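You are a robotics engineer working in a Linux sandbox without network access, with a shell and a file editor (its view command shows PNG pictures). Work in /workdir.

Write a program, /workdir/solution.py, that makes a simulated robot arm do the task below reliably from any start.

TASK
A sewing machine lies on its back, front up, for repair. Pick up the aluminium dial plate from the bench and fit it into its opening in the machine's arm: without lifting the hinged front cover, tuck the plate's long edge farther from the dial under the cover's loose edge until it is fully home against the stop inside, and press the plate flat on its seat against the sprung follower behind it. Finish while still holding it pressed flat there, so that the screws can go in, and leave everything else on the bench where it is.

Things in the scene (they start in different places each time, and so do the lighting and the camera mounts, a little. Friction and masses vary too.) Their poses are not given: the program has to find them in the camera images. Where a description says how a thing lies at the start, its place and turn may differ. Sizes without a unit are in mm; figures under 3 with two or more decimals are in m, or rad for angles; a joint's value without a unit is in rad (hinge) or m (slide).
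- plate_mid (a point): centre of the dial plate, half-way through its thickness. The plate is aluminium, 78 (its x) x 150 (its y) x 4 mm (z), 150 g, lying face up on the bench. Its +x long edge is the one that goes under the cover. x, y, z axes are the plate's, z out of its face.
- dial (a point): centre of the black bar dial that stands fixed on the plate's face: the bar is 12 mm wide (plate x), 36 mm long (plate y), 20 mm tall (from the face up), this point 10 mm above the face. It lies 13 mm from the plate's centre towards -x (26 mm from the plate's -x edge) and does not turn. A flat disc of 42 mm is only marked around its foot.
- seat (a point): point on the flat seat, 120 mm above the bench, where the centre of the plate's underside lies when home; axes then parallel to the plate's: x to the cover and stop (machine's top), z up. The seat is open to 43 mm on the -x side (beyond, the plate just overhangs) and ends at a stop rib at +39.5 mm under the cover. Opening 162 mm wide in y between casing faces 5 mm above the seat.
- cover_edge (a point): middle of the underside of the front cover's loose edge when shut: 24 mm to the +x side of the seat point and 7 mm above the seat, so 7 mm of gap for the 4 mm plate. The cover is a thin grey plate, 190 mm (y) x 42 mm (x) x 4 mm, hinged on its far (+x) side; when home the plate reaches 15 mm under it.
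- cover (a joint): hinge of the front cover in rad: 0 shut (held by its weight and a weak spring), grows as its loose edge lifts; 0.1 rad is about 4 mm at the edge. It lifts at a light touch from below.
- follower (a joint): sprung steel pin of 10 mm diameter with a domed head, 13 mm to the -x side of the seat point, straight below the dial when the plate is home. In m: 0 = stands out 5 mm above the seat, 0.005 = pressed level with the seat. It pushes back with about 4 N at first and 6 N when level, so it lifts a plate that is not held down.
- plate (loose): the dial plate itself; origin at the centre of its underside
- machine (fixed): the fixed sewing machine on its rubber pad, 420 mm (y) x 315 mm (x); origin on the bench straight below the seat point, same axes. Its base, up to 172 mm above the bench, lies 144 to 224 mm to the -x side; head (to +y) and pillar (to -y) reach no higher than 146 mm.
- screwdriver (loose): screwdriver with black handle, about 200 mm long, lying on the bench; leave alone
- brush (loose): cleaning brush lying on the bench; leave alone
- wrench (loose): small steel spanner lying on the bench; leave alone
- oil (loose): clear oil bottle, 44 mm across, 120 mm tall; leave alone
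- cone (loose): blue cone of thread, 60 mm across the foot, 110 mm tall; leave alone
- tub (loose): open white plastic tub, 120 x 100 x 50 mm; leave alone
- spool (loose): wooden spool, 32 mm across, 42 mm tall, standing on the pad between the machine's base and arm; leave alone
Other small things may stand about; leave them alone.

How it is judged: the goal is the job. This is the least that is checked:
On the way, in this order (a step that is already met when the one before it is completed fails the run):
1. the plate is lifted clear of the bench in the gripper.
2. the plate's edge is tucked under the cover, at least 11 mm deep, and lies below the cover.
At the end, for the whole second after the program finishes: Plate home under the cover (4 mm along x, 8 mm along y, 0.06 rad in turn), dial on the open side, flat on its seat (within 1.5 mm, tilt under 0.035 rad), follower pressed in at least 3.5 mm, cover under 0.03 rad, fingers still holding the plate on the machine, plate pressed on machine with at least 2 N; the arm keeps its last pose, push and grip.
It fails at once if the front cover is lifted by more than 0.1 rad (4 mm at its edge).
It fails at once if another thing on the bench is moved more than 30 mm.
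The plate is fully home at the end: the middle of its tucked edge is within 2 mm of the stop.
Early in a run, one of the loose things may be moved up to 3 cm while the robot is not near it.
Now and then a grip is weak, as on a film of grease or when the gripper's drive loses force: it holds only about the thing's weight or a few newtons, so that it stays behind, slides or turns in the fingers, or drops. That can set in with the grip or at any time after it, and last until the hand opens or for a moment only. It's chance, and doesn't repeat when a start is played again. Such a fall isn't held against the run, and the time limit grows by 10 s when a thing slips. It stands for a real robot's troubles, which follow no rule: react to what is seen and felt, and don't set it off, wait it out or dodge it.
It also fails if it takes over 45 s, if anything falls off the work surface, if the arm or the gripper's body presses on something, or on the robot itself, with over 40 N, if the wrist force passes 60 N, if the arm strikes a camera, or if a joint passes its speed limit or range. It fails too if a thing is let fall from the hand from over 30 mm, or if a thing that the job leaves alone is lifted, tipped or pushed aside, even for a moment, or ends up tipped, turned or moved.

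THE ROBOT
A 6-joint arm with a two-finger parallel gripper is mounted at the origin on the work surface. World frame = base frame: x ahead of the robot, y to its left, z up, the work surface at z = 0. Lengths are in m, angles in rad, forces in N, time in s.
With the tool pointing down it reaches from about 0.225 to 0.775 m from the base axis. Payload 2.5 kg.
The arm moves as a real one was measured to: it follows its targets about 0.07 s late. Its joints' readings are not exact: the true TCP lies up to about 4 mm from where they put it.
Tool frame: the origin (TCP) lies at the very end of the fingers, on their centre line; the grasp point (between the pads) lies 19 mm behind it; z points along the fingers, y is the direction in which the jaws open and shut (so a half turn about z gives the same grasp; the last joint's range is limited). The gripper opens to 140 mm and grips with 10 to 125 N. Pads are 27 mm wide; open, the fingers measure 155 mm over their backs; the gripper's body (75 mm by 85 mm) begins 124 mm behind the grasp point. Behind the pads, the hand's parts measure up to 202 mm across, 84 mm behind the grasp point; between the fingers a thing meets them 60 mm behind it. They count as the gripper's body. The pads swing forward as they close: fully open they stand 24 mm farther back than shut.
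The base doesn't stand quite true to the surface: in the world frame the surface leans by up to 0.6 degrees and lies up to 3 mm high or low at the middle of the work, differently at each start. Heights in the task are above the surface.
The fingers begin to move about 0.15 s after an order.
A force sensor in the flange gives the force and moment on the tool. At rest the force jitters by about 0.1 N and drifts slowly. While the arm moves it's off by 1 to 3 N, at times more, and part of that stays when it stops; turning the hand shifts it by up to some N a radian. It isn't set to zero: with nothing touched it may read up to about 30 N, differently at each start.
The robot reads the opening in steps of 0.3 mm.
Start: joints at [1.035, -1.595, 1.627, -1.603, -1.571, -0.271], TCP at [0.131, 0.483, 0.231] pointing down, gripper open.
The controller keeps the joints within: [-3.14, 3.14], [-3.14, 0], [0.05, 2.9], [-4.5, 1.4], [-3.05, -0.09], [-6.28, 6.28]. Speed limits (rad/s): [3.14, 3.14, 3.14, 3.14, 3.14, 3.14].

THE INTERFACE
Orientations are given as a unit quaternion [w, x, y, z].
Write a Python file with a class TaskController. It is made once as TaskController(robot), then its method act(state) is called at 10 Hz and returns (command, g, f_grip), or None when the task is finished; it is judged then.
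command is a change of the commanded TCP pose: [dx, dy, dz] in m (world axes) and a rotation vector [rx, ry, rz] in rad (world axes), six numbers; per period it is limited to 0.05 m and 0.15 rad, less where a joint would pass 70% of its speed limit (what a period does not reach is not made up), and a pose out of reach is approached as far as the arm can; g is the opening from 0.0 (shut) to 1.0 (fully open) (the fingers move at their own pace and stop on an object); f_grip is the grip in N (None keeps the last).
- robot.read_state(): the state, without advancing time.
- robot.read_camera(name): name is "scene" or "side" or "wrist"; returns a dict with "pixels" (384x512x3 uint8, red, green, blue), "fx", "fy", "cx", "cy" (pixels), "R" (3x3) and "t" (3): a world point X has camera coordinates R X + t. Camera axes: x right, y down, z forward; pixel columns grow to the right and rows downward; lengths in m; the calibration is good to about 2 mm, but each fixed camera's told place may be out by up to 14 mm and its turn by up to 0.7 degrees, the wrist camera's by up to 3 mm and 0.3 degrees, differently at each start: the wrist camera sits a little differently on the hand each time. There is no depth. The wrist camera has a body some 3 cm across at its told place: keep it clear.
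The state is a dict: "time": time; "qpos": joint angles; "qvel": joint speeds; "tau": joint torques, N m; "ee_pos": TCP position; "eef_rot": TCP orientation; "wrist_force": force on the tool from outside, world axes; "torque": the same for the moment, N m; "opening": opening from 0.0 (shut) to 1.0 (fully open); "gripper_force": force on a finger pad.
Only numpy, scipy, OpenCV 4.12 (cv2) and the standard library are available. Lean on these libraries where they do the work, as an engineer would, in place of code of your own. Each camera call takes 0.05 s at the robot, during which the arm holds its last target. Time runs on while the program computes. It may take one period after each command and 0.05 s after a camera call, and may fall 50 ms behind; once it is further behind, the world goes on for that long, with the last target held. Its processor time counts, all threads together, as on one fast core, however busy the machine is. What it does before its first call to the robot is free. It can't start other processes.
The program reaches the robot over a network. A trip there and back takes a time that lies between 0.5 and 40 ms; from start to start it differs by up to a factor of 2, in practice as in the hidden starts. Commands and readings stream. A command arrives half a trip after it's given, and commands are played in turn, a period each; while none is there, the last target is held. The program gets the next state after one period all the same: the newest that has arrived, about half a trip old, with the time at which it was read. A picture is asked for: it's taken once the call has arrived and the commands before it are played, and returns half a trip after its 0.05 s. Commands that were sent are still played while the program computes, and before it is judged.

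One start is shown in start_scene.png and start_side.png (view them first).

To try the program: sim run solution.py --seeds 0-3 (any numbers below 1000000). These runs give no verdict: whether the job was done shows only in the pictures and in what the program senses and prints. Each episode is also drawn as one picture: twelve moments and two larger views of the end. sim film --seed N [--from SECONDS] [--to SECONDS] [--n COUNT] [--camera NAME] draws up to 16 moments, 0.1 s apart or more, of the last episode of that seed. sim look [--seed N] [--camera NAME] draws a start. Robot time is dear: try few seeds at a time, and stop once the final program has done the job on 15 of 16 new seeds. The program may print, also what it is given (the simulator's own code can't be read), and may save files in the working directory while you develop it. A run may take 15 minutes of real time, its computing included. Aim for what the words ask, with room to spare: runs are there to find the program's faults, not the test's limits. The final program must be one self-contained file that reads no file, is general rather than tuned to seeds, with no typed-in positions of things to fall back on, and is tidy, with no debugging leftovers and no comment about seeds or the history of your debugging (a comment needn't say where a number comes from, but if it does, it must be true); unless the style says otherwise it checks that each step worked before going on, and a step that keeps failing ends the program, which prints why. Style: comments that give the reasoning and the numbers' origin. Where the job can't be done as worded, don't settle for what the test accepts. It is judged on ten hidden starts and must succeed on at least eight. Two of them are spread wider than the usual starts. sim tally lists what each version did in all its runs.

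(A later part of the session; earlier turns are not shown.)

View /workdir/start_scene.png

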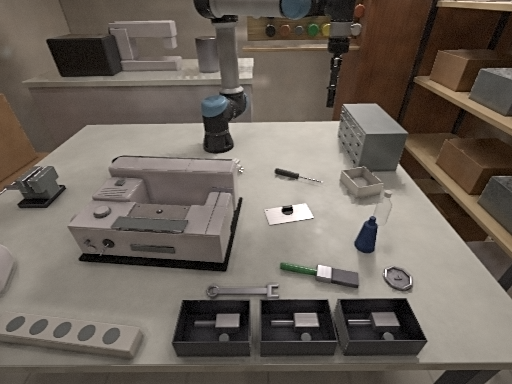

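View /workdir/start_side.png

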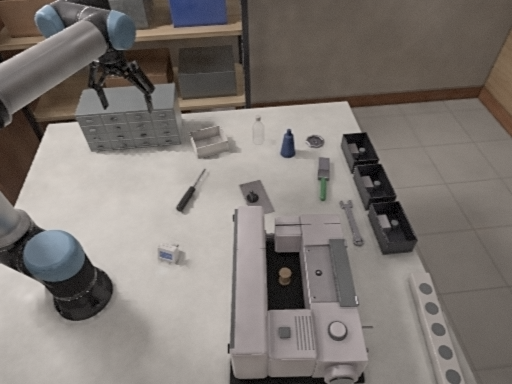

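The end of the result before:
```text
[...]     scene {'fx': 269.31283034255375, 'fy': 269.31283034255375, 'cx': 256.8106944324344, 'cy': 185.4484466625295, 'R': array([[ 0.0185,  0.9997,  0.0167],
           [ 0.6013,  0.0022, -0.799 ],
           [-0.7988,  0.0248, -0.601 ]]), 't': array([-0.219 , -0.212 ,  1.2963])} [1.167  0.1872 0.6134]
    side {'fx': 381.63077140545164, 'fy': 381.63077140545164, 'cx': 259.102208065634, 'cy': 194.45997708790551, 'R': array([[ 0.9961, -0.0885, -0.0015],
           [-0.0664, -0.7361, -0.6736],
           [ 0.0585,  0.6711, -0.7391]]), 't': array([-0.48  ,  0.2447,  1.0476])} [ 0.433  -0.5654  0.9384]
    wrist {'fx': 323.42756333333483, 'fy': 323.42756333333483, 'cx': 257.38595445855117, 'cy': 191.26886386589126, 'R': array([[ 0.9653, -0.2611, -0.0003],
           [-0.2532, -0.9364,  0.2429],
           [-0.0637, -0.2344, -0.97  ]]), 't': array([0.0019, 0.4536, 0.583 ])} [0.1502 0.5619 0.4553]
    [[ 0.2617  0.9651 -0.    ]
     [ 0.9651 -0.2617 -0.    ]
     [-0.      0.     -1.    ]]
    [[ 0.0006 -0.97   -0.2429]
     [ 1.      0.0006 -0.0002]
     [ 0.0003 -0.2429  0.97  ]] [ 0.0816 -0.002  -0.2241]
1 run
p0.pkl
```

```bash
cd /workdir; cat > t.py <<'E'
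import pickle,numpy as np
st,c=pickle.load(open('data/p0.pkl','rb'))
def bp(k,u,v,z):
    C=-k['R'].T@k['t'];d=k['R'].T@np.array([(u-k['cx'])/k['fx'],(v-k['cy'])/k['fy'],1]);return C+d*(z-C[2])/d[2]
for p in [(266,188),(257,208),(267,186),(254,174),(262,195),(224,210)]: print(bp(c['side'],*p,0))
for p in [(307,324),(315,270),(306,262),(324,260),(317,281),(329,274)]: print(bp(c['side'],*p,0.122))
E
python3 t.py
```

```text
[0.53314042 0.31405669 0.        ]
[0.49534019 0.22852298 0.        ]
[0.53746113 0.32303779 0.        ]
[0.4981051  0.38479578 0.        ]
[0.51668759 0.28344615 0.        ]
[0.38916848 0.22964255 0.        ]
[ 0.56881    -0.21944007  0.122     ]
[ 0.61196271 -0.085955    0.122     ]
[ 0.59389737 -0.06139057  0.122     ]
[ 0.6397411  -0.05965193  0.122     ]
[ 0.61109221 -0.11623661  0.122     ]
[ 0.64378017 -0.1000042   0.122     ]
```

```bash
cd /workdir; cat > probe1.py <<'E'
import numpy as np, pickle, time, os
from scipy.spatial.transform import Rotation as Rot
np.set_printoptions(precision=4,suppress=True)
def RR(st):
    q=st['eef_rot'];return Rot.from_quat([*q[1:],q[0]]).as_matrix()
R0=np.array([[0,1,0],[1,0,0],[0,0,-1.]])
class TaskController:
    def __init__(s,robot): s.r=robot; s.g=None
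    def act(s,st):
        s.st=st
        if s.g is None: s.p=st['ee_pos'].copy();s.R=RR(st);s.g=s.run()
        return next(s.g,None)
    def move(s,p,R):
        d=np.array(p)-s.p;w=Rot.from_matrix(R@s.R.T).as_rotvec()
        n=int(max(np.linalg.norm(d)/0.028,np.linalg.norm(w)/0.08,3))+1
        f=np.diff(0.5-0.5*np.cos(np.linspace(0,np.pi,n+1)))
        for a in f: yield np.r_[d*a,w*a],s.o,40
        s.p=np.array(p);s.R=R
        for i in range(3):
            yield np.zeros(6),s.o,40
            print(round(s.st['time'],3),(s.st['ee_pos']-s.p)*1000,s.st['wrist_force'],s.st['torque'],s.st['opening'])
    def run(s):
        s.o=1.0
        D={n:s.r.read_camera(n) for n in ('scene','side')}
        for i,p in enumerate([(.5,.15,.3),(.5,.26,.1),(.52,.1,.25),(.6,-.12,.3),(.6,-.12,.2)]):
            yield from s.move(p,R0)
            D[i]=s.r.read_camera('wrist');D[i]['st']=s.st
        n=len([f for f in os.listdir('/workdir/data') if f.startswith('p1_')])
        pickle.dump(D,open(f'/workdir/data/p1_{int(abs(D["side"]["t"][0])*1e6)}.pkl','wb'))
E
sim run probe1.py --seeds 0-5 | cut -c1-200 | head -70; ls data; python3 -c "
import pickle,glob,cv2,numpy as np
Ds=[pickle.load(open(f,'rb')) for f in sorted(glob.glob('data/p1_*'))]
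for k in (0,1,3,4):
  im=[D[k]['pixels'][...,::-1] for D in Ds]
  cv2.imwrite(f'w{k}.png',np.vstack([np.hstack(im[0:3]),np.hstack(im[3:6])]))
for D in Ds: print([(round(D[n]['fx']),(-D[n]['R'].T@D[n]['t']).round(3)) for n in ('scene','side',4)])
"
```

View /workdir/w1.png

View /workdir/w4.png

View /workdir/w0.png

```text
seed 0: ran (8.16 s)
  peaks (forces smoothed over 0.04 s; joint_speed as a share of its limit): {'wrist_N': 3.35, 'joint_speed': 0.38}
  printed:
    2.05 [-0.0591  0.0141 -0.1408] [ 1.8349  5.3387 -9.562 ] [ 0.1275 -0.1934 -0.0593] 0.99935
    2.15 [ 0.0566 -0.0707 -0.0561] [ 1.2263  6.0523 -9.7711] [ 0.1845 -0.1304 -0.0623] 0.99935
    2.25 [ 0.0146 -0.0175 -0.0145] [ 1.0037  6.1463 -9.637 ] [ 0.1826 -0.1208 -0.0615] 0.99935
    3.333 [-0.3719 -0.1759  0.0055] [  1.3872   5.9226 -10.0992] [ 0.2295 -0.1206 -0.0475] 0.99935
    3.433 [-0.0994  0.0518 -0.1664] [ 1.3129  5.4677 -8.9876] [ 0.1633 -0.1315 -0.0534] 0.99935
    3.533 [-0.0096  0.0154 -0.0261] [ 1.3709  5.7947 -8.9658] [ 0.1653 -0.1187 -0.0526] 0.99935
    4.508 [ 0.2595  0.1278 -0.0438] [ 1.7081  4.705  -8.4822] [ 0.0613 -0.1477 -0.0602] 0.99935
    4.608 [ 0.0896 -0.1402  0.0983] [ 1.2383  5.8021 -9.1026] [ 0.1736 -0.1284 -0.052 ] 0.99935
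    4.708 [ 0.0074 -0.032   0.0128] [ 1.3623  5.6483 -9.1113] [ 0.1729 -0.1336 -0.0571] 0.99935
    5.792 [-0.0895  0.0169 -0.2683] [ 1.8938  4.464  -8.6026] [ 0.0474 -0.1833 -0.0542] 0.99935
    5.892 [ 0.045  -0.1938 -0.1037] [ 1.0141  5.8974 -9.236 ] [ 0.1898 -0.1264 -0.0597] 0.99935
    5.992 [ 0.0102 -0.0326 -0.0186] [ 1.4695  6.3716 -9.6765] [ 0.1857 -0.1344 -0.0616] 0.99935
    6.567 [-0.5792  0.2685  0.1119] [  0.893    5.0698 -11.739 ] [ 0.1789 -0.1164 -0.0593] 0.99935
    6.667 [-0.1204  0.0523 -0.2779] [ 1.4914  5.5014 -8.9826] [ 0.1833 -0.1277 -0.0653] 0.99935
    6.767 [-0.0038  0.0128 -0.0318] [ 1.384   5.6048 -8.9742] [ 0.1808 -0.1305 -0.0523] 0.99935
seed 1: ran (8.08 s)
  peaks (forces smoothed over 0.04 s; joint_speed as a share of its limit): {'wrist_N': 3.31, 'joint_speed': 0.38}
  printed:
    2.025 [-0.0079 -0.0328 -0.1256] [ 1.5968 -4.5972 -2.2404] [-0.0945 -0.0459 -0.0433] 0.99935
    2.125 [ 0.047  -0.0588 -0.0545] [ 1.5256 -4.3997 -2.195 ] [-0.0539  0.0095 -0.038 ] 0.99935
    2.225 [ 0.0136 -0.0175 -0.0131] [ 1.6465 -4.0784 -2.0493] [-0.05    0.0079 -0.0468] 0.99935
    3.3 [-0.3651 -0.1245 -0.1214] [ 0.9462 -4.7268 -2.9028] [-0.0026  0.0174 -0.0447] 0.99935
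    3.4 [-0.0889  0.0501 -0.1509] [ 1.3727 -4.5774 -1.6143] [-0.049  -0.0052 -0.0481] 0.99935
    3.5 [-0.0102  0.011  -0.0305] [ 1.4095 -4.28   -2.2256] [-0.0518 -0.0016 -0.0435] 0.99935
    4.467 [0.2633 0.0104 0.0516] [ 1.5729 -4.9422 -2.0511] [-0.154  -0.0087 -0.0494] 0.99935
    4.567 [ 0.0883 -0.1381  0.0889] [ 1.541  -4.3335 -2.6835] [-0.0607  0.0092 -0.0512] 0.99935
    4.667 [ 0.006  -0.0299  0.0081] [ 1.3532 -4.7083 -2.5109] [-0.0538  0.008  -0.0452] 0.99935
    5.733 [-0.0445 -0.1083 -0.2589] [ 1.6199 -4.8596 -2.17  ] [-0.1631 -0.0357 -0.0456] 0.99935
    5.833 [ 0.0365 -0.1788 -0.0964] [ 1.3579 -4.4586 -2.2136] [-0.0442  0.0037 -0.0443] 0.99935
    5.933 [ 0.0048 -0.0347 -0.0219] [ 1.4701 -4.529  -2.4842] [-0.0493 -0.0041 -0.0426] 0.99935
    6.5 [-0.5781  0.2557 -0.1791] [ 1.7471 -4.8306 -4.2737] [-0.0479  0.0105 -0.056 ] 0.99935
    6.6 [-0.0952  0.0444 -0.2433] [ 1.9477 -4.28   -2.2479] [-0.0401 -0.004  -0.0544] 0.99935
    6.7 [-0.0041  0.0039 -0.0281] [ 1.6975 -4.5704 -2.1744] [-0.045  -0.0003 -0.0572] 0.99935
seed 2: ran (8.19 s)
  peaks (forces smoothed over 0.04 s; joint_speed as a share of its limit): {'wrist_N': 3.33, 'joint_speed': 0.38}
  printed:
    2.05 [-0.1363  0.0741 -0.1584] [ 0.5422 -2.2249 -7.756 ] [-0.0291  0.0468 -0.0255] 0.99935
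    2.15 [ 0.0609 -0.0807 -0.0668] [-0.3506 -2.1942 -8.2359] [ 0.0344  0.1265 -0.0212] 0.99935
    2.25 [ 0.0182 -0.0275 -0.0206] [-0.4897 -1.9045 -8.0344] [ 0.0368  0.124  -0.0252] 0.99935
    3.342 [-0.3545 -0.2595  0.1719] [ 0.4783 -1.7367 -8.323 ] [ 0.1051  0.1227 -0.0315] 0.99935
    3.442 [-0.1192  0.047  -0.1953] [ 0.291  -1.877  -7.2383] [ 0.034   0.109  -0.0272] 0.99935
    3.542 [-0.0092  0.018  -0.038 ] [ 0.1695 -2.0435 -7.5114] [ 0.0255  0.1146 -0.0362] 0.99935
    4.525 [ 0.2455  0.2745 -0.1936] [-0.2044 -2.4316 -6.7647] [-0.1199  0.0935 -0.0179] 0.99935
    4.625 [ 0.1029 -0.1575  0.1128] [ 0.0461 -1.479  -7.95  ] [ 0.0244  0.1173 -0.0324] 0.99935
    4.725 [ 0.018  -0.045   0.0199] [ 0.0544 -1.6692 -7.6417] [ 0.0341  0.12   -0.021 ] 0.99935
    5.808 [-0.1465  0.171  -0.3059] [ 0.1932 -2.5693 -7.6846] [-0.1277  0.0619 -0.0232] 0.99935
    5.908 [ 0.06   -0.2206 -0.1204] [ 0.0283 -1.3637 -7.6102] [ 0.0259  0.1157 -0.019 ] 0.99935
    6.008 [ 0.0122 -0.0504 -0.0318] [-0.373  -1.5005 -7.4854] [ 0.0326  0.1177 -0.0249] 0.99935
    6.592 [-0.5556  0.249   0.5219] [ -0.2067  -1.6816 -10.481 ] [ 0.0447  0.1248 -0.0226] 0.99935
    6.692 [-0.1379  0.0633 -0.3244] [-0.2538 -1.6757 -7.7362] [ 0.0297  0.1125 -0.0305] 0.99935
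    6.792 [-0.0047 -0.0037 -0.0425] [ 0.0401 -1.405  -7.8571] [ 0.0345  0.1233 -0.0271] 0.99935
seed 3: ran (8.18 s)
  peaks (forces smoothed over 0.04 s; joint_speed as a share of its limit): {'wrist_N': 3.32, 'joint_speed': 0.38}
  printed:
    2.05 [-0.1331  0.0742 -0.1558] [ 2.6385 -0.0451  0.2122] [-0.0576 -0.0963 -0.0221] 0.99935
    2.15 [ 0.0588 -0.0747 -0.0701] [ 2.1122  0.3846 -0.1411] [ 0.012  -0.0234 -0.0132] 0.99935
    2.25 [ 0.023  -0.0213 -0.0121] [ 2.0336  0.3099 -0.4274] [ 0.009  -0.0206 -0.0151] 0.99935
    3.333 [-0.3506 -0.2586  0.1818] [ 2.3136  0.1416 -0.7554] [ 0.0864 -0.0178 -0.0148] 0.99935
    3.433 [-0.1238  0.0484 -0.1976] [ 2.136  -0.1011  0.2858] [ 0.007  -0.0304 -0.0142] 0.99935
    3.533 [-0.0147  0.0124 -0.0415] [ 2.2386 -0.3051  0.1814] [-0.0002 -0.0328 -0.0127] 0.99935
    4.517 [ 0.2474  0.2805 -0.1909] [ 2.0968 -0.4604  0.562 ] [-0.1359 -0.0486 -0.0178] 0.99935
    4.617 [ 0.1038 -0.1514  0.1216] [ 2.2008  0.0319 -0.0682] [ 0.0095 -0.0283 -0.0163] 0.99935
    4.717 [ 0.0159 -0.0388  0.0167] [2.0239 0.3592 0.0081] [ 0.0053 -0.0203 -0.0188] 0.99935
    5.8 [-0.148   0.1716 -0.3008] [ 2.884  -0.9141  0.0157] [-0.1595 -0.0915 -0.0224] 0.99935
    5.9 [ 0.0569 -0.2238 -0.1153] [2.0552 0.51   0.1289] [ 0.0109 -0.035  -0.0187] 0.99935
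    6.0 [ 0.0101 -0.045  -0.0351] [ 1.9603  0.2658 -0.0744] [ 0.0162 -0.0352 -0.0154] 0.99935
    6.583 [-0.5629  0.2567  0.5126] [ 2.1612  0.5025 -2.2061] [ 0.0187 -0.0167 -0.0233] 0.99935
p0.pkl
p1_459571.pkl
p1_464863.pkl
p1_472756.pkl
p1_474134.pkl
p1_479952.pkl
p1_500068.pkl
[(269, array([1.177, 0.178, 0.592])), (382, array([ 0.411, -0.559,  0.958])), (323, array([ 0.598, -0.038,  0.424]))]
[(269, array([1.186, 0.213, 0.596])), (382, array([ 0.454, -0.575,  0.975])), (323, array([ 0.598, -0.038,  0.424]))]
[(269, array([1.178, 0.172, 0.559])), (382, array([ 0.441, -0.546,  0.956])), (323, array([ 0.598, -0.038,  0.424]))]
[(269, array([1.18 , 0.188, 0.595])), (382, array([ 0.403, -0.531,  0.939])), (323, array([ 0.598, -0.038,  0.424]))]
[(269, array([1.167, 0.187, 0.613])), (382, array([ 0.433, -0.565,  0.938])), (323, array([ 0.598, -0.038,  0.424]))]
[(269, array([1.183, 0.199, 0.589])), (382, array([ 0.429, -0.545,  0.973])), (323, array([ 0.598, -0.038,  0.424]))]
```

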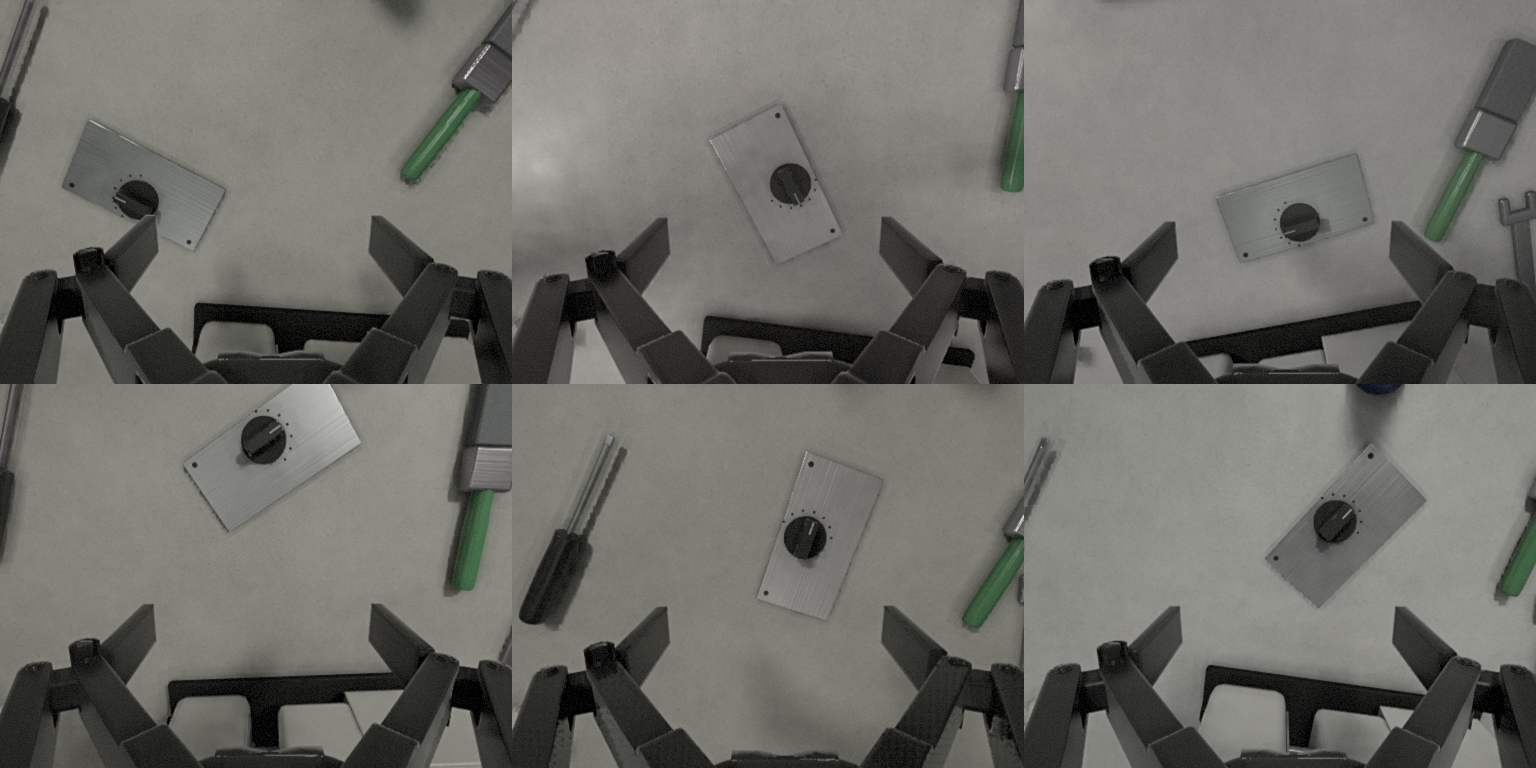

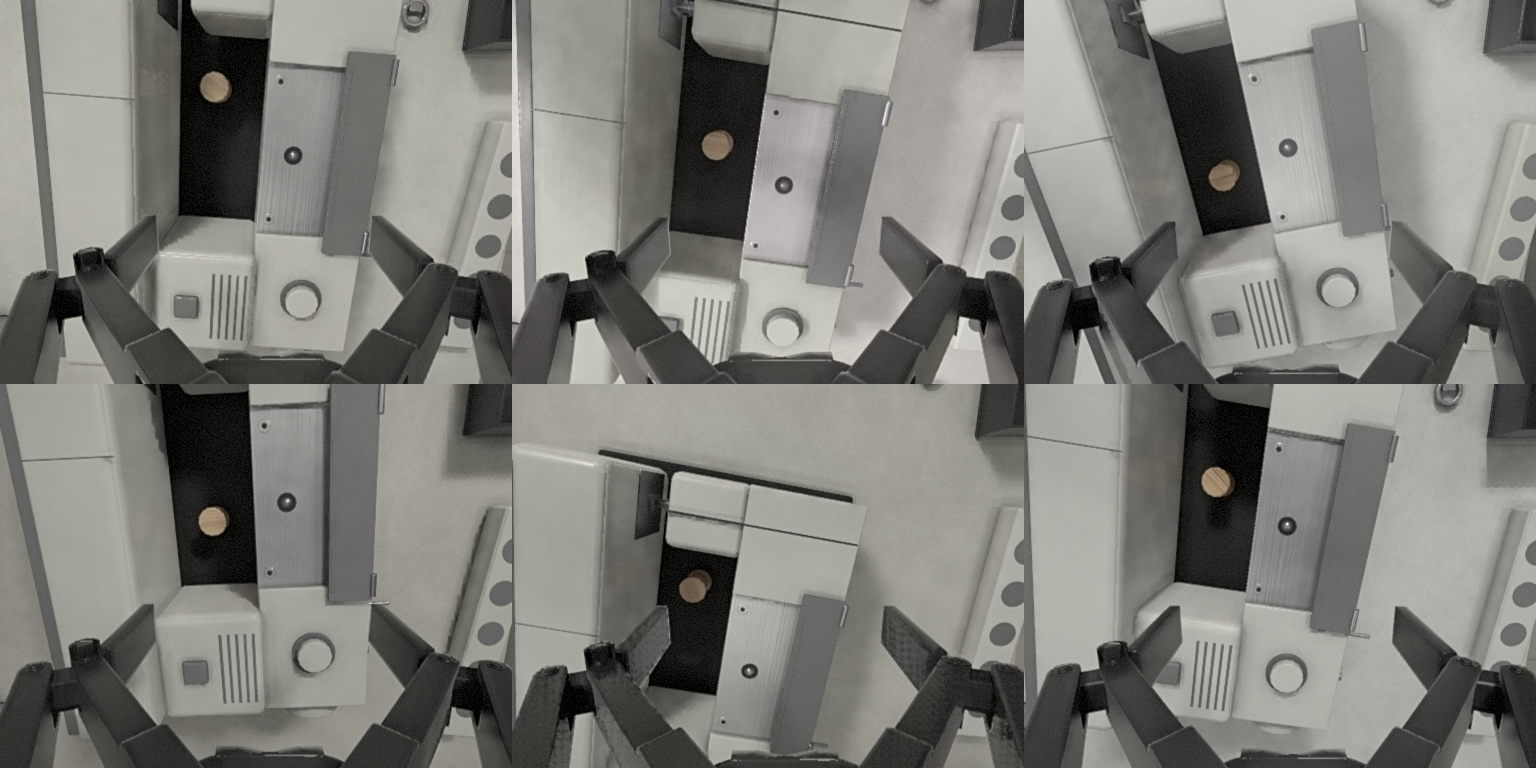

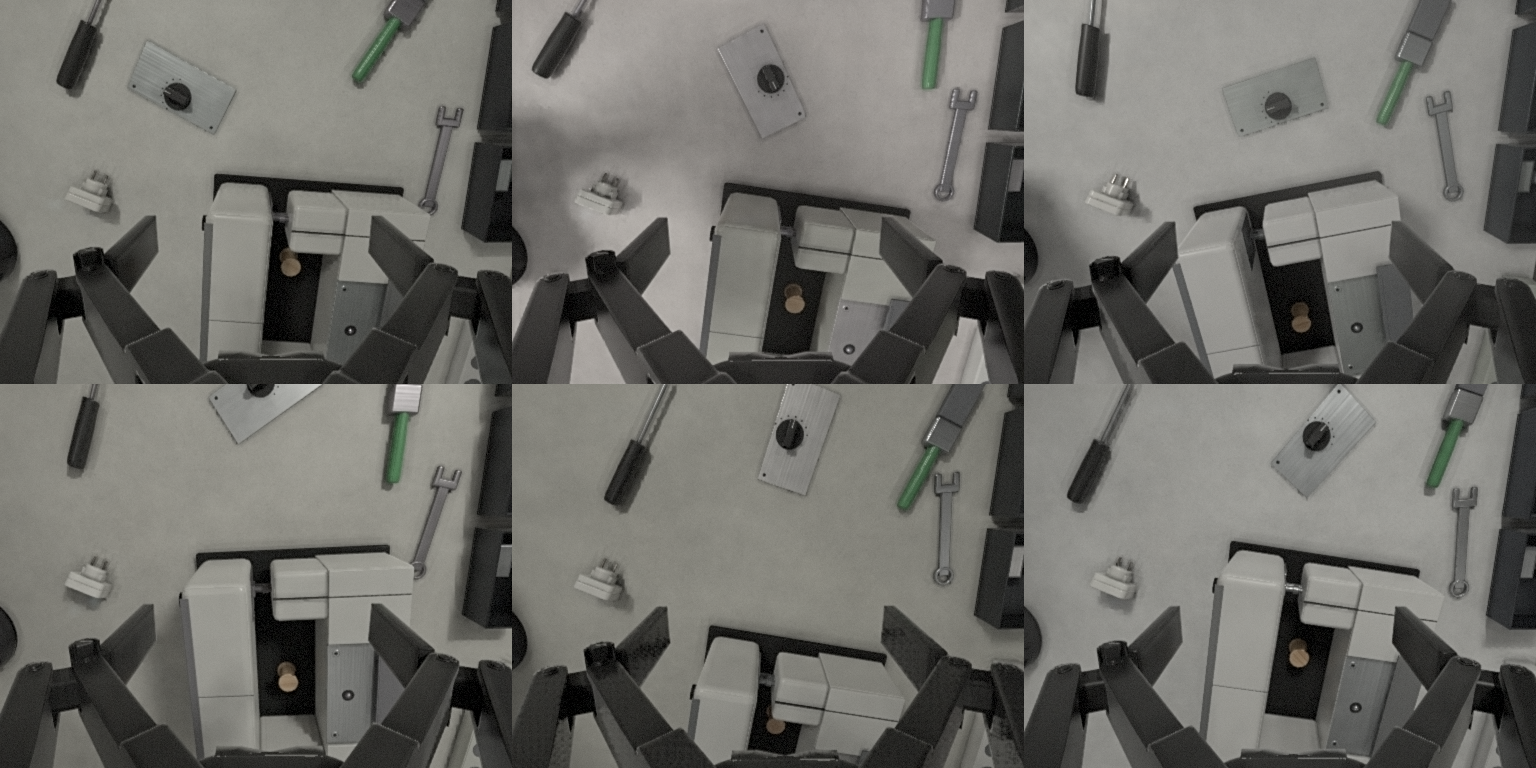

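```bash
cd /workdir; cat > t.py <<'E'
import pickle,glob,cv2,numpy as np
Ds=[pickle.load(open(f,'rb')) for f in sorted(glob.glob('data/p1_*'))]
def bp(k,u,v,z):
    C=-k['R'].T@k['t'];d=k['R'].T@np.array([(u-k['cx'])/k['fx'],(v-k['cy'])/k['fy'],1]);return C+d*(z-C[2])/d[2]
def cen(k,u,v):
    g=k['pixels'].astype(float).mean(2)
    for i in range(2):
        u,v=int(round(u)),int(round(v));p=g[v-4:v+5,u-4:u+5];w=np.clip((np.median(p)+p.min())/2+10-p,0,None)
        yy,xx=np.mgrid[-4:5,-4:5];u,v=u+(w*xx).sum()/w.sum(),v+(w*yy).sum()/w.sum()
    return u,v
def ortho(k,a,b,z):
    A=bp(k,*cen(k,*a),z);B=bp(k,*cen(k,*b),z);y=(A-B);print(np.linalg.norm(y));y/=np.linalg.norm(y);x=np.array([y[1],-y[0],0]);o=(A+B)/2+0.031*x
    X,Y=np.meshgrid(np.arange(-60,80,.25),np.arange(110,-110,-.25))
    P=o+X[...,None]*x/1e3+Y[...,None]*y/1e3;c=P@k['R'].T+k['t']
    im=cv2.remap(k['pixels'][...,::-1].copy(),(c[...,0]/c[...,2]*k['fx']+k['cx']).astype('f4'),(c[...,1]/c[...,2]*k['fy']+k['cy']).astype('f4'),cv2.INTER_CUBIC)
    for i in range(0,560,40):
        for j in range(0,880,40): cv2.circle(im,(i,j),2 if (i,j)==(240,440) else 1,(0,0,255),-1)
    return im
cv2.imwrite('a.png',np.hstack([ortho(Ds[4][1],(299,80),(254,209),.004),ortho(Ds[5][1],(347,72),(252,174),.004),ortho(Ds[2][1],(221,255),(341,219),.004)]))
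cv2.imwrite('b.png',np.hstack([ortho(Ds[0][4],(281,81),(268,218),.12),ortho(Ds[1][4],(264,112),(243,245),.12),ortho(Ds[2][4],(231,78),(258,217),.12)]))
E
python3 t.py
```

View /workdir/a.png

View /workdir/b.png

```text
0.13328453044090016
0.13171580667658636
0.13180539763160767
0.12991929152949347
0.13230566400090538
0.1317952618067204
```

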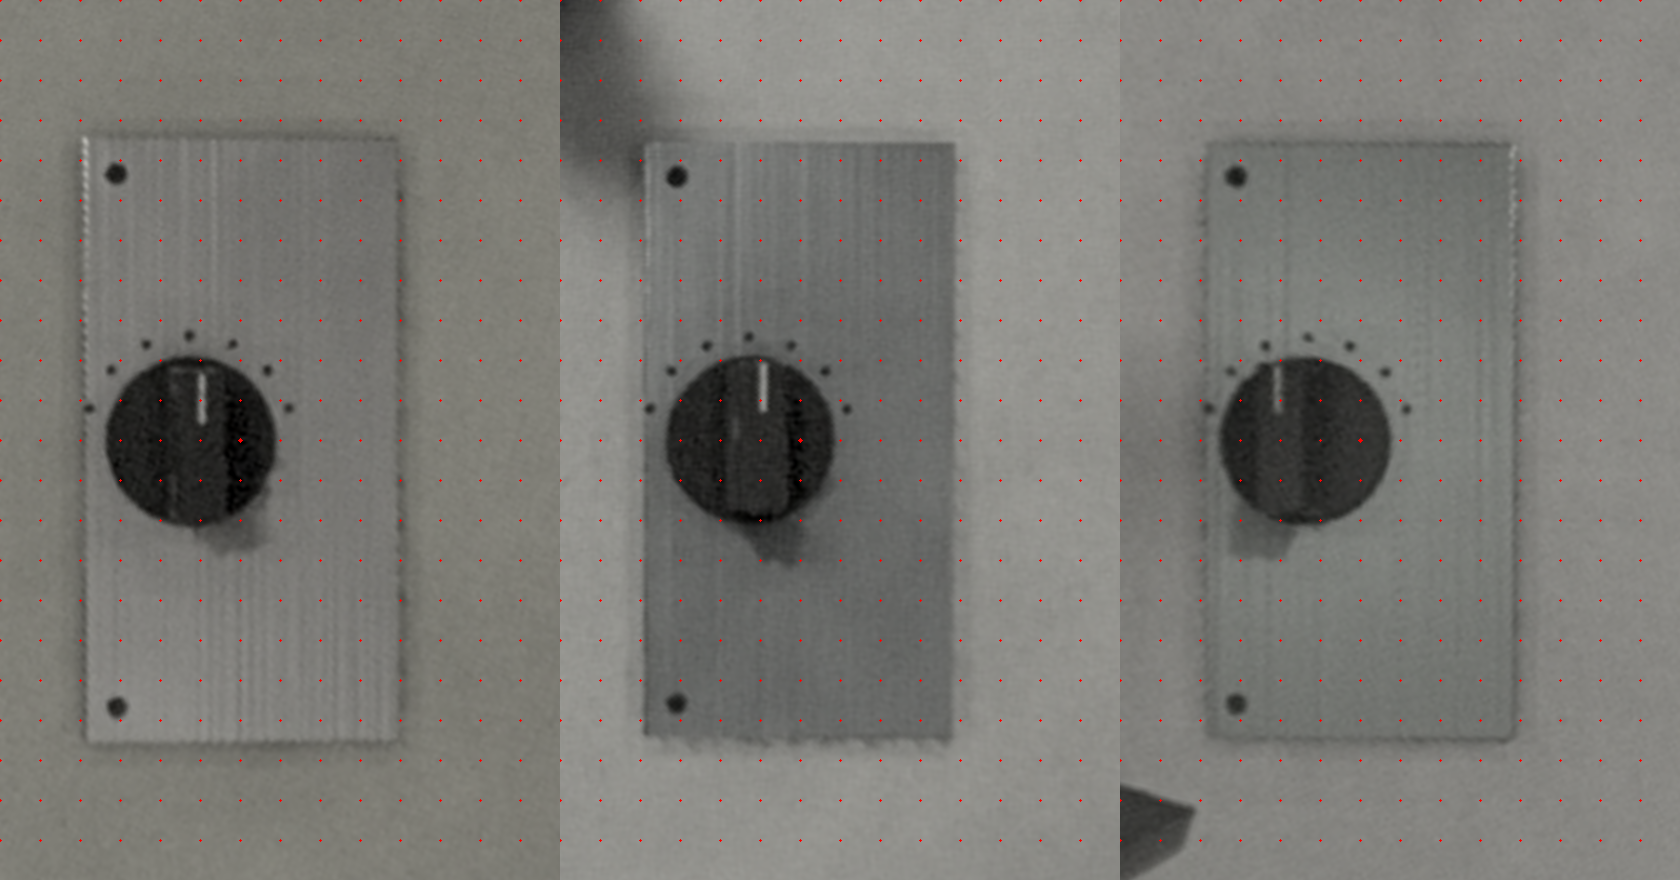

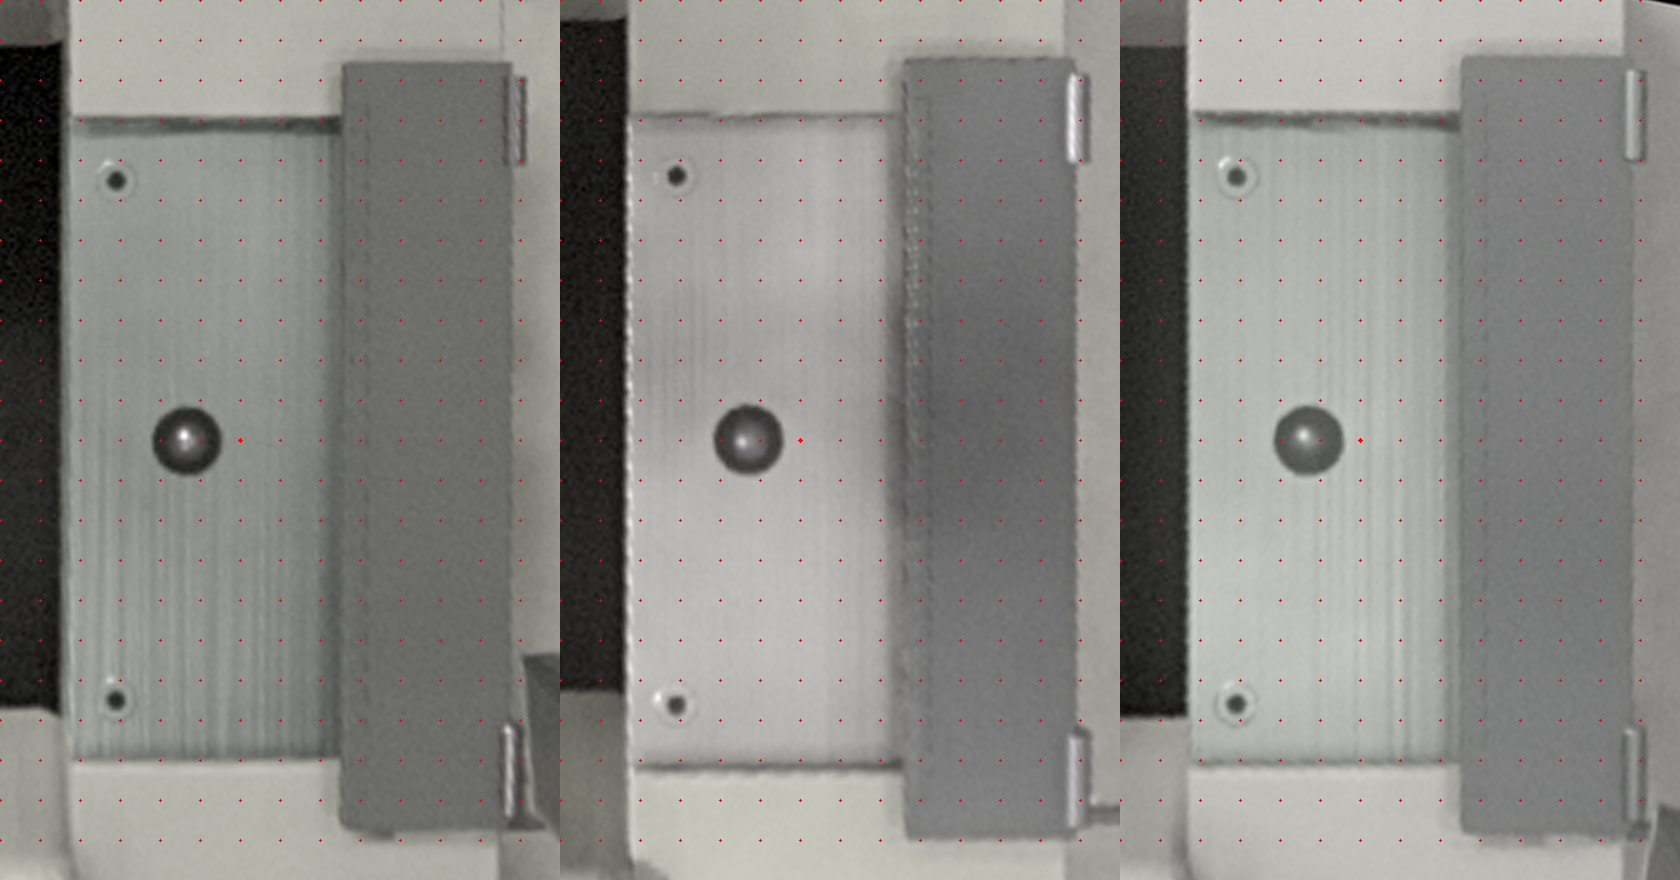

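```bash
cd /workdir; cat > vis.py <<'E'
import cv2
import numpy as np
from scipy.optimize import least_squares
from scipy.spatial.transform import Rotation

cv2.setNumThreads(1)
MM = 1e-3

def pose(xyz=(0, 0, 0), rotvec=(0, 0, 0)):
    T = np.eye(4)
    T[:3, :3] = Rotation.from_rotvec(rotvec).as_matrix()
    T[:3, 3] = xyz
    return T


def level_pose(x, y, z, yaw):
    return pose((x, y, z), (0, 0, yaw))


def yaw_of(T):
    return np.arctan2(T[1, 0], T[0, 0])


def apply(T, points):
    return np.asarray(points) @ T[:3, :3].T + T[:3, 3]


def projection(cam):
    K = np.array([[cam["fx"], 0, cam["cx"]], [0, cam["fy"], cam["cy"]], [0, 0, 1]])
    return K @ np.column_stack([cam["R"], cam["t"]])


def project(cam, points):
    h = apply(projection(cam), points)
    return h[..., :2] / h[..., 2:]


def top_view(cam, T, half, step):
    """Log brightness on the xy plane of frame T: 2 * half + 1 pixels a side, columns along x."""
    grid = np.array([[step, 0, -half * step], [0, step, -half * step], [0, 0, 0], [0, 0, 1]])
    return cv2.warpPerspective(cam["log"], projection(cam) @ T @ grid, (2 * half + 1,) * 2,
                               flags=cv2.INTER_LINEAR | cv2.WARP_INVERSE_MAP, borderMode=cv2.BORDER_REPLICATE)

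def prep(cam):
    cam["log"] = np.log(cv2.cvtColor(cam["pixels"], cv2.COLOR_RGB2GRAY).astype(np.float32) + 40)
    return cam

def line(a, b, normal, signed, weight):
    n = int(np.hypot(*np.subtract(b, a)))
    return np.column_stack([np.linspace(a, b, n) * MM, np.tile([*normal, signed, weight / n], (n, 1))])


def dark_disc(centre, radius, weight):
    a = np.linspace(0, 2 * np.pi, 120, endpoint=False)
    out = np.column_stack([np.cos(a), np.sin(a)])
    return np.column_stack([(centre + radius * out) * MM, out, np.tile([1, weight / len(a)], (len(a), 1))])

PLATE_OUTLINE = np.vstack([dark_disc((-13, 0), 21, 0.5),
    line((39, -75), (39, 75), (1, 0), 0, 0.14), line((-39, -75), (-39, 75), (1, 0), 0, 0.14),
    line((-39, 75), (39, 75), (0, 1), 0, 0.11), line((-39, -75), (39, -75), (0, 1), 0, 0.11)])
SEAT_OUTLINE = np.vstack([dark_disc((-13, 0), 8.5, 0.25),
    line((-43, -81), (-43, 81), (1, 0), 1, 0.15),
    line((24, -95), (24, 95), (-1, 0), 1, 0.15), line((66, -95), (66, 95), (1, 0), 0, 0.11),
    line((24, 95), (66, 95), (0, 1), 1, 0.09), line((24, -95), (66, -95), (0, -1), 1, 0.09),
    line((-43, 81), (24, 81), (0, 1), 0, 0.08), line((-43, -81), (24, -81), (0, 1), 0, 0.08)])


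def match_outline(cam, outline, centre, reach, step, yaws):
    pad = int(np.hypot(outline[:, 0], outline[:, 1]).max() / step) + 2
    half = int(reach / step)
    view = top_view(cam, pose(centre), 2 * (half + pad), step / 2)
    view = cv2.GaussianBlur(view, (0, 0), 1.2)[::2, ::2]
    gx, gy = (cv2.Sobel(view, cv2.CV_32F, *d, scale=0.25) for d in ((1, 0), (0, 1)))
    size = np.sqrt(gx * gx + gy * gy + 0.06 ** 2)
    gx, gy = gx / size, gy / size
    field = cv2.merge([gx, gy, gx * gx - gy * gy, 2 * gx * gy])
    signed, weight = outline[:, 4:5], outline[:, 5:6]
    scores = []
    for yaw in yaws:
        turn = level_pose(0, 0, 0, yaw)[:2, :2].T
        col, row = (np.rint(outline[:, :2] @ turn / step).astype(int) + pad).T
        nx, ny = (outline[:, 2:4] @ turn).T
        kernel = np.zeros((2 * pad + 1, 2 * pad + 1, 4), np.float32)
        np.add.at(kernel, (row, col), weight * np.hstack([
            signed * np.column_stack([nx, ny]),
            (1 - signed) * np.column_stack([nx * nx - ny * ny, 2 * nx * ny])]))
        scores.append(cv2.matchTemplate(field, kernel, cv2.TM_CCORR))
    axis = np.arange(-half, half + 1) * step
    return np.array(scores), centre[0] + axis, centre[1] + axis

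YAWS = np.radians(np.arange(-180, 180, 5))

def candidates(cams, outline, z, count=3):
    step = 4 * MM
    best = []
    for cam in cams:
        s, xs, ys = match_outline(cam, outline, (0.4, 0, z), 0.62, step, YAWS)
        best.append(s)
    near = np.ones((11, 11), np.uint8)
    a, b = best
    da, db = (np.array([cv2.dilate(layer, near) for layer in s]) for s in best)
    total = np.maximum(a + db, b + da) / 2
    X, Y = np.meshgrid(xs, ys)
    r = np.hypot(X, Y)
    total[:, (r < 0.225) | (r > 0.79)] = 0
    found = []
    for _ in range(count):
        k, i, j = np.unravel_index(total.argmax(), total.shape)
        found.append((total[k, i, j], da[k,i,j], db[k,i,j], xs[j], ys[i], z, YAWS[k]))
        total[:, np.hypot(X - xs[j], Y - ys[i]) < 0.07] = 0
    return found


def find_mark(cam, T, xy, radius, slack):
    step = 0.4 * MM
    r, s = int((1.2 * radius + 1.5 * MM) / step), int(slack / step)
    d = np.hypot(*np.mgrid[-r:r + 1, -r:r + 1]) * step
    template = np.tanh((d - radius) / MM).astype(np.float32)
    here = T @ pose((*xy, 0))
    score = cv2.matchTemplate(top_view(cam, here, r + s, step) - 4.5, template, cv2.TM_CCOEFF_NORMED)
    _, peak, _, (j, i) = cv2.minMaxLoc(score)
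    if not (0 < i < 2 * s and 0 < j < 2 * s):
        return here[:3, 3], 0.0
    shift = [(k - s + (a - c) / (2 * (a - 2 * b + c) - 1e-9)) * step
             for k, (a, b, c) in ((j, score[i, j - 1:j + 2]), (i, score[i - 1:i + 2, j]))]
    return apply(here, (*shift, 0)), peak

HOLES = np.array([[-31, 66, 0], [-31, -66, 0]]) * MM

def fit(cam, outline, radius, centre, reach):
    s, xs, ys = match_outline(cam, outline, centre, reach, 2.5 * MM, YAWS)
    k, i, j = np.unravel_index(s.argmax(), s.shape)
    q = np.array([xs[j], ys[i], centre[2], YAWS[k]])
    for slack in (8 * MM, 3 * MM):
        T = level_pose(*q)
        marks, peaks = zip(*(find_mark(cam, T, h[:2], 2.5 * MM, slack) for h in HOLES))
        seen = project(cam, np.array(marks))
        q = least_squares(lambda v: (project(cam, apply(level_pose(*v), HOLES)) - seen).ravel(), q, method="lm").x
    T = level_pose(*q)
    m, pk = find_mark(cam, T, (-0.013, 0), radius, 5 * MM)
    return q, s.max(), peaks, pk, apply(np.linalg.inv(T), m)[:2] / MM
E
cat > t.py <<'E'
from vis import *
import pickle,glob,time
np.set_printoptions(precision=4,suppress=True,linewidth=200)
for f in sorted(glob.glob('data/p1_*')):
    D=pickle.load(open(f,'rb'))
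    for k in D: prep(D[k])
    print(f)
    for o,z,r,ks in((PLATE_OUTLINE,.004,.021,(0,1,2)),(SEAT_OUTLINE,.125,.0085,(3,4))):
        t=time.process_time();c=np.array(candidates([D['scene'],D['side']],o,z,2));print(c,time.process_time()-t)
        for k in ks:
            t=time.process_time();print('   ',k,*[np.round(a,4) for a in fit(D[k],o,r,c[0,3:6],.07)],round(time.process_time()-t,2))
E
python3 t.py
```

```text
data/p1_459571.pkl
[[ 0.8513  0.8669  0.8358  0.38    0.256   0.004   1.0472]
 [ 0.4635  0.4725  0.4545  0.78    0.056   0.004  -2.618 ]] 2.560720404
    0 [0.3805 0.2641 0.003  1.0786] 0.6999 [0.9777 0.9765] 0.9276 [-13.6073  -0.0223] 0.17
    1 [0.3807 0.264  0.0022 1.0801] 0.7355 [0.9871 0.9833] 0.8695 [-13.6872   0.1984] 0.16
    2 [0.3543 0.2754 0.0035 1.075 ] 0.7061 [0.9809 0.9805] 0.9045 [-13.5262   0.2891] 0.17
[[ 0.7114  0.6425  0.7802  0.652  -0.092   0.125  -0.0873]
 [ 0.4117  0.3566  0.4668  0.516  -0.16    0.125   1.5708]] 3.457214949
    3 [ 0.6447 -0.0811  0.115  -0.0746] 0.8108 [0.9539 0.9499] 0.8629 [-12.9626  -0.0865] 0.22
    4 [ 0.6447 -0.0809  0.1151 -0.0754] 0.8225 [0.956 0.959] 0.8412 [-13.0041  -0.2262] 0.22
data/p1_464863.pkl
[[ 0.8004  0.8233  0.7775  0.484   0.268   0.004  -2.7053]
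 [ 0.4166  0.4614  0.3717  0.164   0.352   0.004   2.8798]] 2.6121995249999994
    0 [ 0.4875  0.2725  0.0035 -2.6818] 0.7003 [0.9867 0.9774] 0.9558 [-13.1508  -0.0638] 0.17
    1 [ 0.507   0.2642  0.0032 -2.6815] 0.6869 [0.9842 0.9891] 0.9604 [-12.8432   0.5497] 0.17
    2 [ 0.5064  0.2656 -0.004  -2.6956] 0.678 [0.9876 0.3285] 0.9454 [-11.9612  -0.9605] 0.17
[[ 0.67    0.6067  0.7332  0.604  -0.124   0.125  -0.1745]
 [ 0.3865  0.4099  0.3631  0.46   -0.204   0.125   1.309 ]] 3.387974043
    3 [ 0.6243 -0.1103  0.1209 -0.1522] 0.8319 [0.9496 0.9655] 0.9304 [-13.0347   0.1675] 0.22
    4 [ 0.6243 -0.1101  0.1208 -0.152 ] 0.8331 [0.9521 0.9578] 0.904 [-13.04     0.2967] 0.22
data/p1_472756.pkl
[[ 0.8198  0.7675  0.8721  0.496   0.236   0.004   1.8326]
 [ 0.4805  0.5425  0.4184  0.244   0.304   0.004  -0.3491]] 2.5710979579999975
    0 [0.4881 0.2508 0.0032 1.8772] 0.6726 [0.988  0.9897] 0.9428 [-13.4283  -0.4332] 0.16
    1 [0.5124 0.241  0.0036 1.8818] 0.684 [0.9929 0.9903] 0.9379 [-14.1534  -0.3671] 0.16
    2 [0.5108 0.2408 0.0025 1.8759] 0.7002 [0.9936 0.9902] 0.9341 [-12.9966  -0.7915] 0.16
[[ 0.5679  0.3314  0.8044  0.616  -0.084   0.125   0.1745]
 [ 0.4171  0.4005  0.4336  0.52   -0.26    0.125   1.6581]] 3.3253762289999997
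    3 [ 0.6165 -0.07    0.12    0.1936] 0.8044 [0.9522 0.9409] 0.937 [-13.0553   0.0807] 0.21
    4 [ 0.6164 -0.0698  0.1197  0.1939] 0.8271 [0.9433 0.9538] 0.9267 [-12.9479   0.0261] 0.22
data/p1_474134.pkl
[[ 0.7832  0.8855  0.6809  0.496   0.372   0.004  -0.9599]
 [ 0.4282  0.4876  0.3688  0.228   0.292   0.004   2.8798]] 2.6346676529999975
    0 [ 0.5128  0.3709  0.0358 -0.9791] 0.5291 [0.1643 0.9661] 0.6545 [-15.8909  -3.6441] 0.16
    1 [ 0.5131  0.3754  0.0152 -1.0269] 0.7181 [0.2278 0.9782] 0.9096 [-16.3558  -2.5918] 0.17
    2 [ 0.4612  0.3276 -0.0323 -2.9733] 0.207 [0.6941 0.5982] 0.0 [-13.   0.] 0.17
[[ 0.6128  0.4453  0.7804  0.644  -0.052   0.125   0.    ]
 [ 0.3973  0.3919  0.4026  0.592   0.104   0.125   1.5708]] 3.410672882
    3 [ 0.6372 -0.045   0.1192  0.0445] 0.6774 [0.939  0.9606] 0.8437 [-13.0521  -0.0061] 0.22
    4 [ 0.6052 -0.0422  0.1264 -3.0779] 0.5916 [0.392  0.4731] 0.0 [-13.   0.] 0.22
data/p1_479952.pkl
[[ 0.6993  0.7294  0.6693  0.52    0.316   0.004  -0.3491]
 [ 0.4742  0.5151  0.4332  0.724   0.212   0.004  -0.5236]] 2.6529051999999993
    0 [ 0.5396  0.3137  0.0096 -0.3214] 0.7292 [0.7236 0.9772] 0.9372 [-12.6102  -0.451 ] 0.17
    1 [ 0.5445  0.2966  0.0072 -0.3258] 0.6918 [0.9874 0.9846] 0.9326 [-12.4247  -0.3626] 0.17
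    2 [ 0.5438  0.2972 -0.0166 -0.3796] 0.6694 [0.5324 0.9826] 0.8476 [-15.4827   3.6094] 0.16
[[ 0.6505  0.6311  0.6699  0.572  -0.228   0.125  -0.2618]
 [ 0.398   0.4227  0.3733  0.416  -0.376   0.125   1.3963]] 3.464933911999996
    3 [ 0.5893 -0.2196  0.1208 -0.1777] 0.7858 [0.945  0.9528] 0.8867 [-12.9201   0.0199] 0.22
    4 [ 0.5896 -0.2195  0.1207 -0.1789] 0.6489 [0.9288 0.959 ] 0.847 [-12.9086   0.0099] 0.22
data/p1_500068.pkl
[[ 0.8377  0.9049  0.7705  0.548   0.304   0.004  -0.7854]
 [ 0.4587  0.5005  0.4168  0.216   0.292   0.004  -3.1416]] 2.569101008000004
    0 [ 0.559   0.3075  0.0037 -0.7393] 0.6895 [0.9713 0.9847] 0.9268 [-12.6322  -0.3298] 0.16
    1 [ 0.5593  0.3073  0.0033 -0.7391] 0.8088 [0.9906 0.9807] 0.8939 [-12.3512  -0.7107] 0.16
    2 [ 0.5576  0.311  -0.0115 -0.7319] 0.5157 [0.     0.9865] 0.7099 [-11.4682   1.2016] 0.16
[[ 0.6789  0.5623  0.7956  0.628  -0.064   0.125  -0.1745]
 [ 0.4124  0.4188  0.4059  0.48   -0.22    0.125  -1.7453]] 3.3876098609999943
    3 [ 0.616  -0.0692  0.1169 -0.1528] 0.7892 [0.9601 0.9529] 0.8151 [-13.028   -0.0442] 0.23
    4 [ 0.6157 -0.069   0.1168 -0.1527] 0.778 [0.9569 0.9516] 0.7925 [-12.93    -0.1762] 0.22
```

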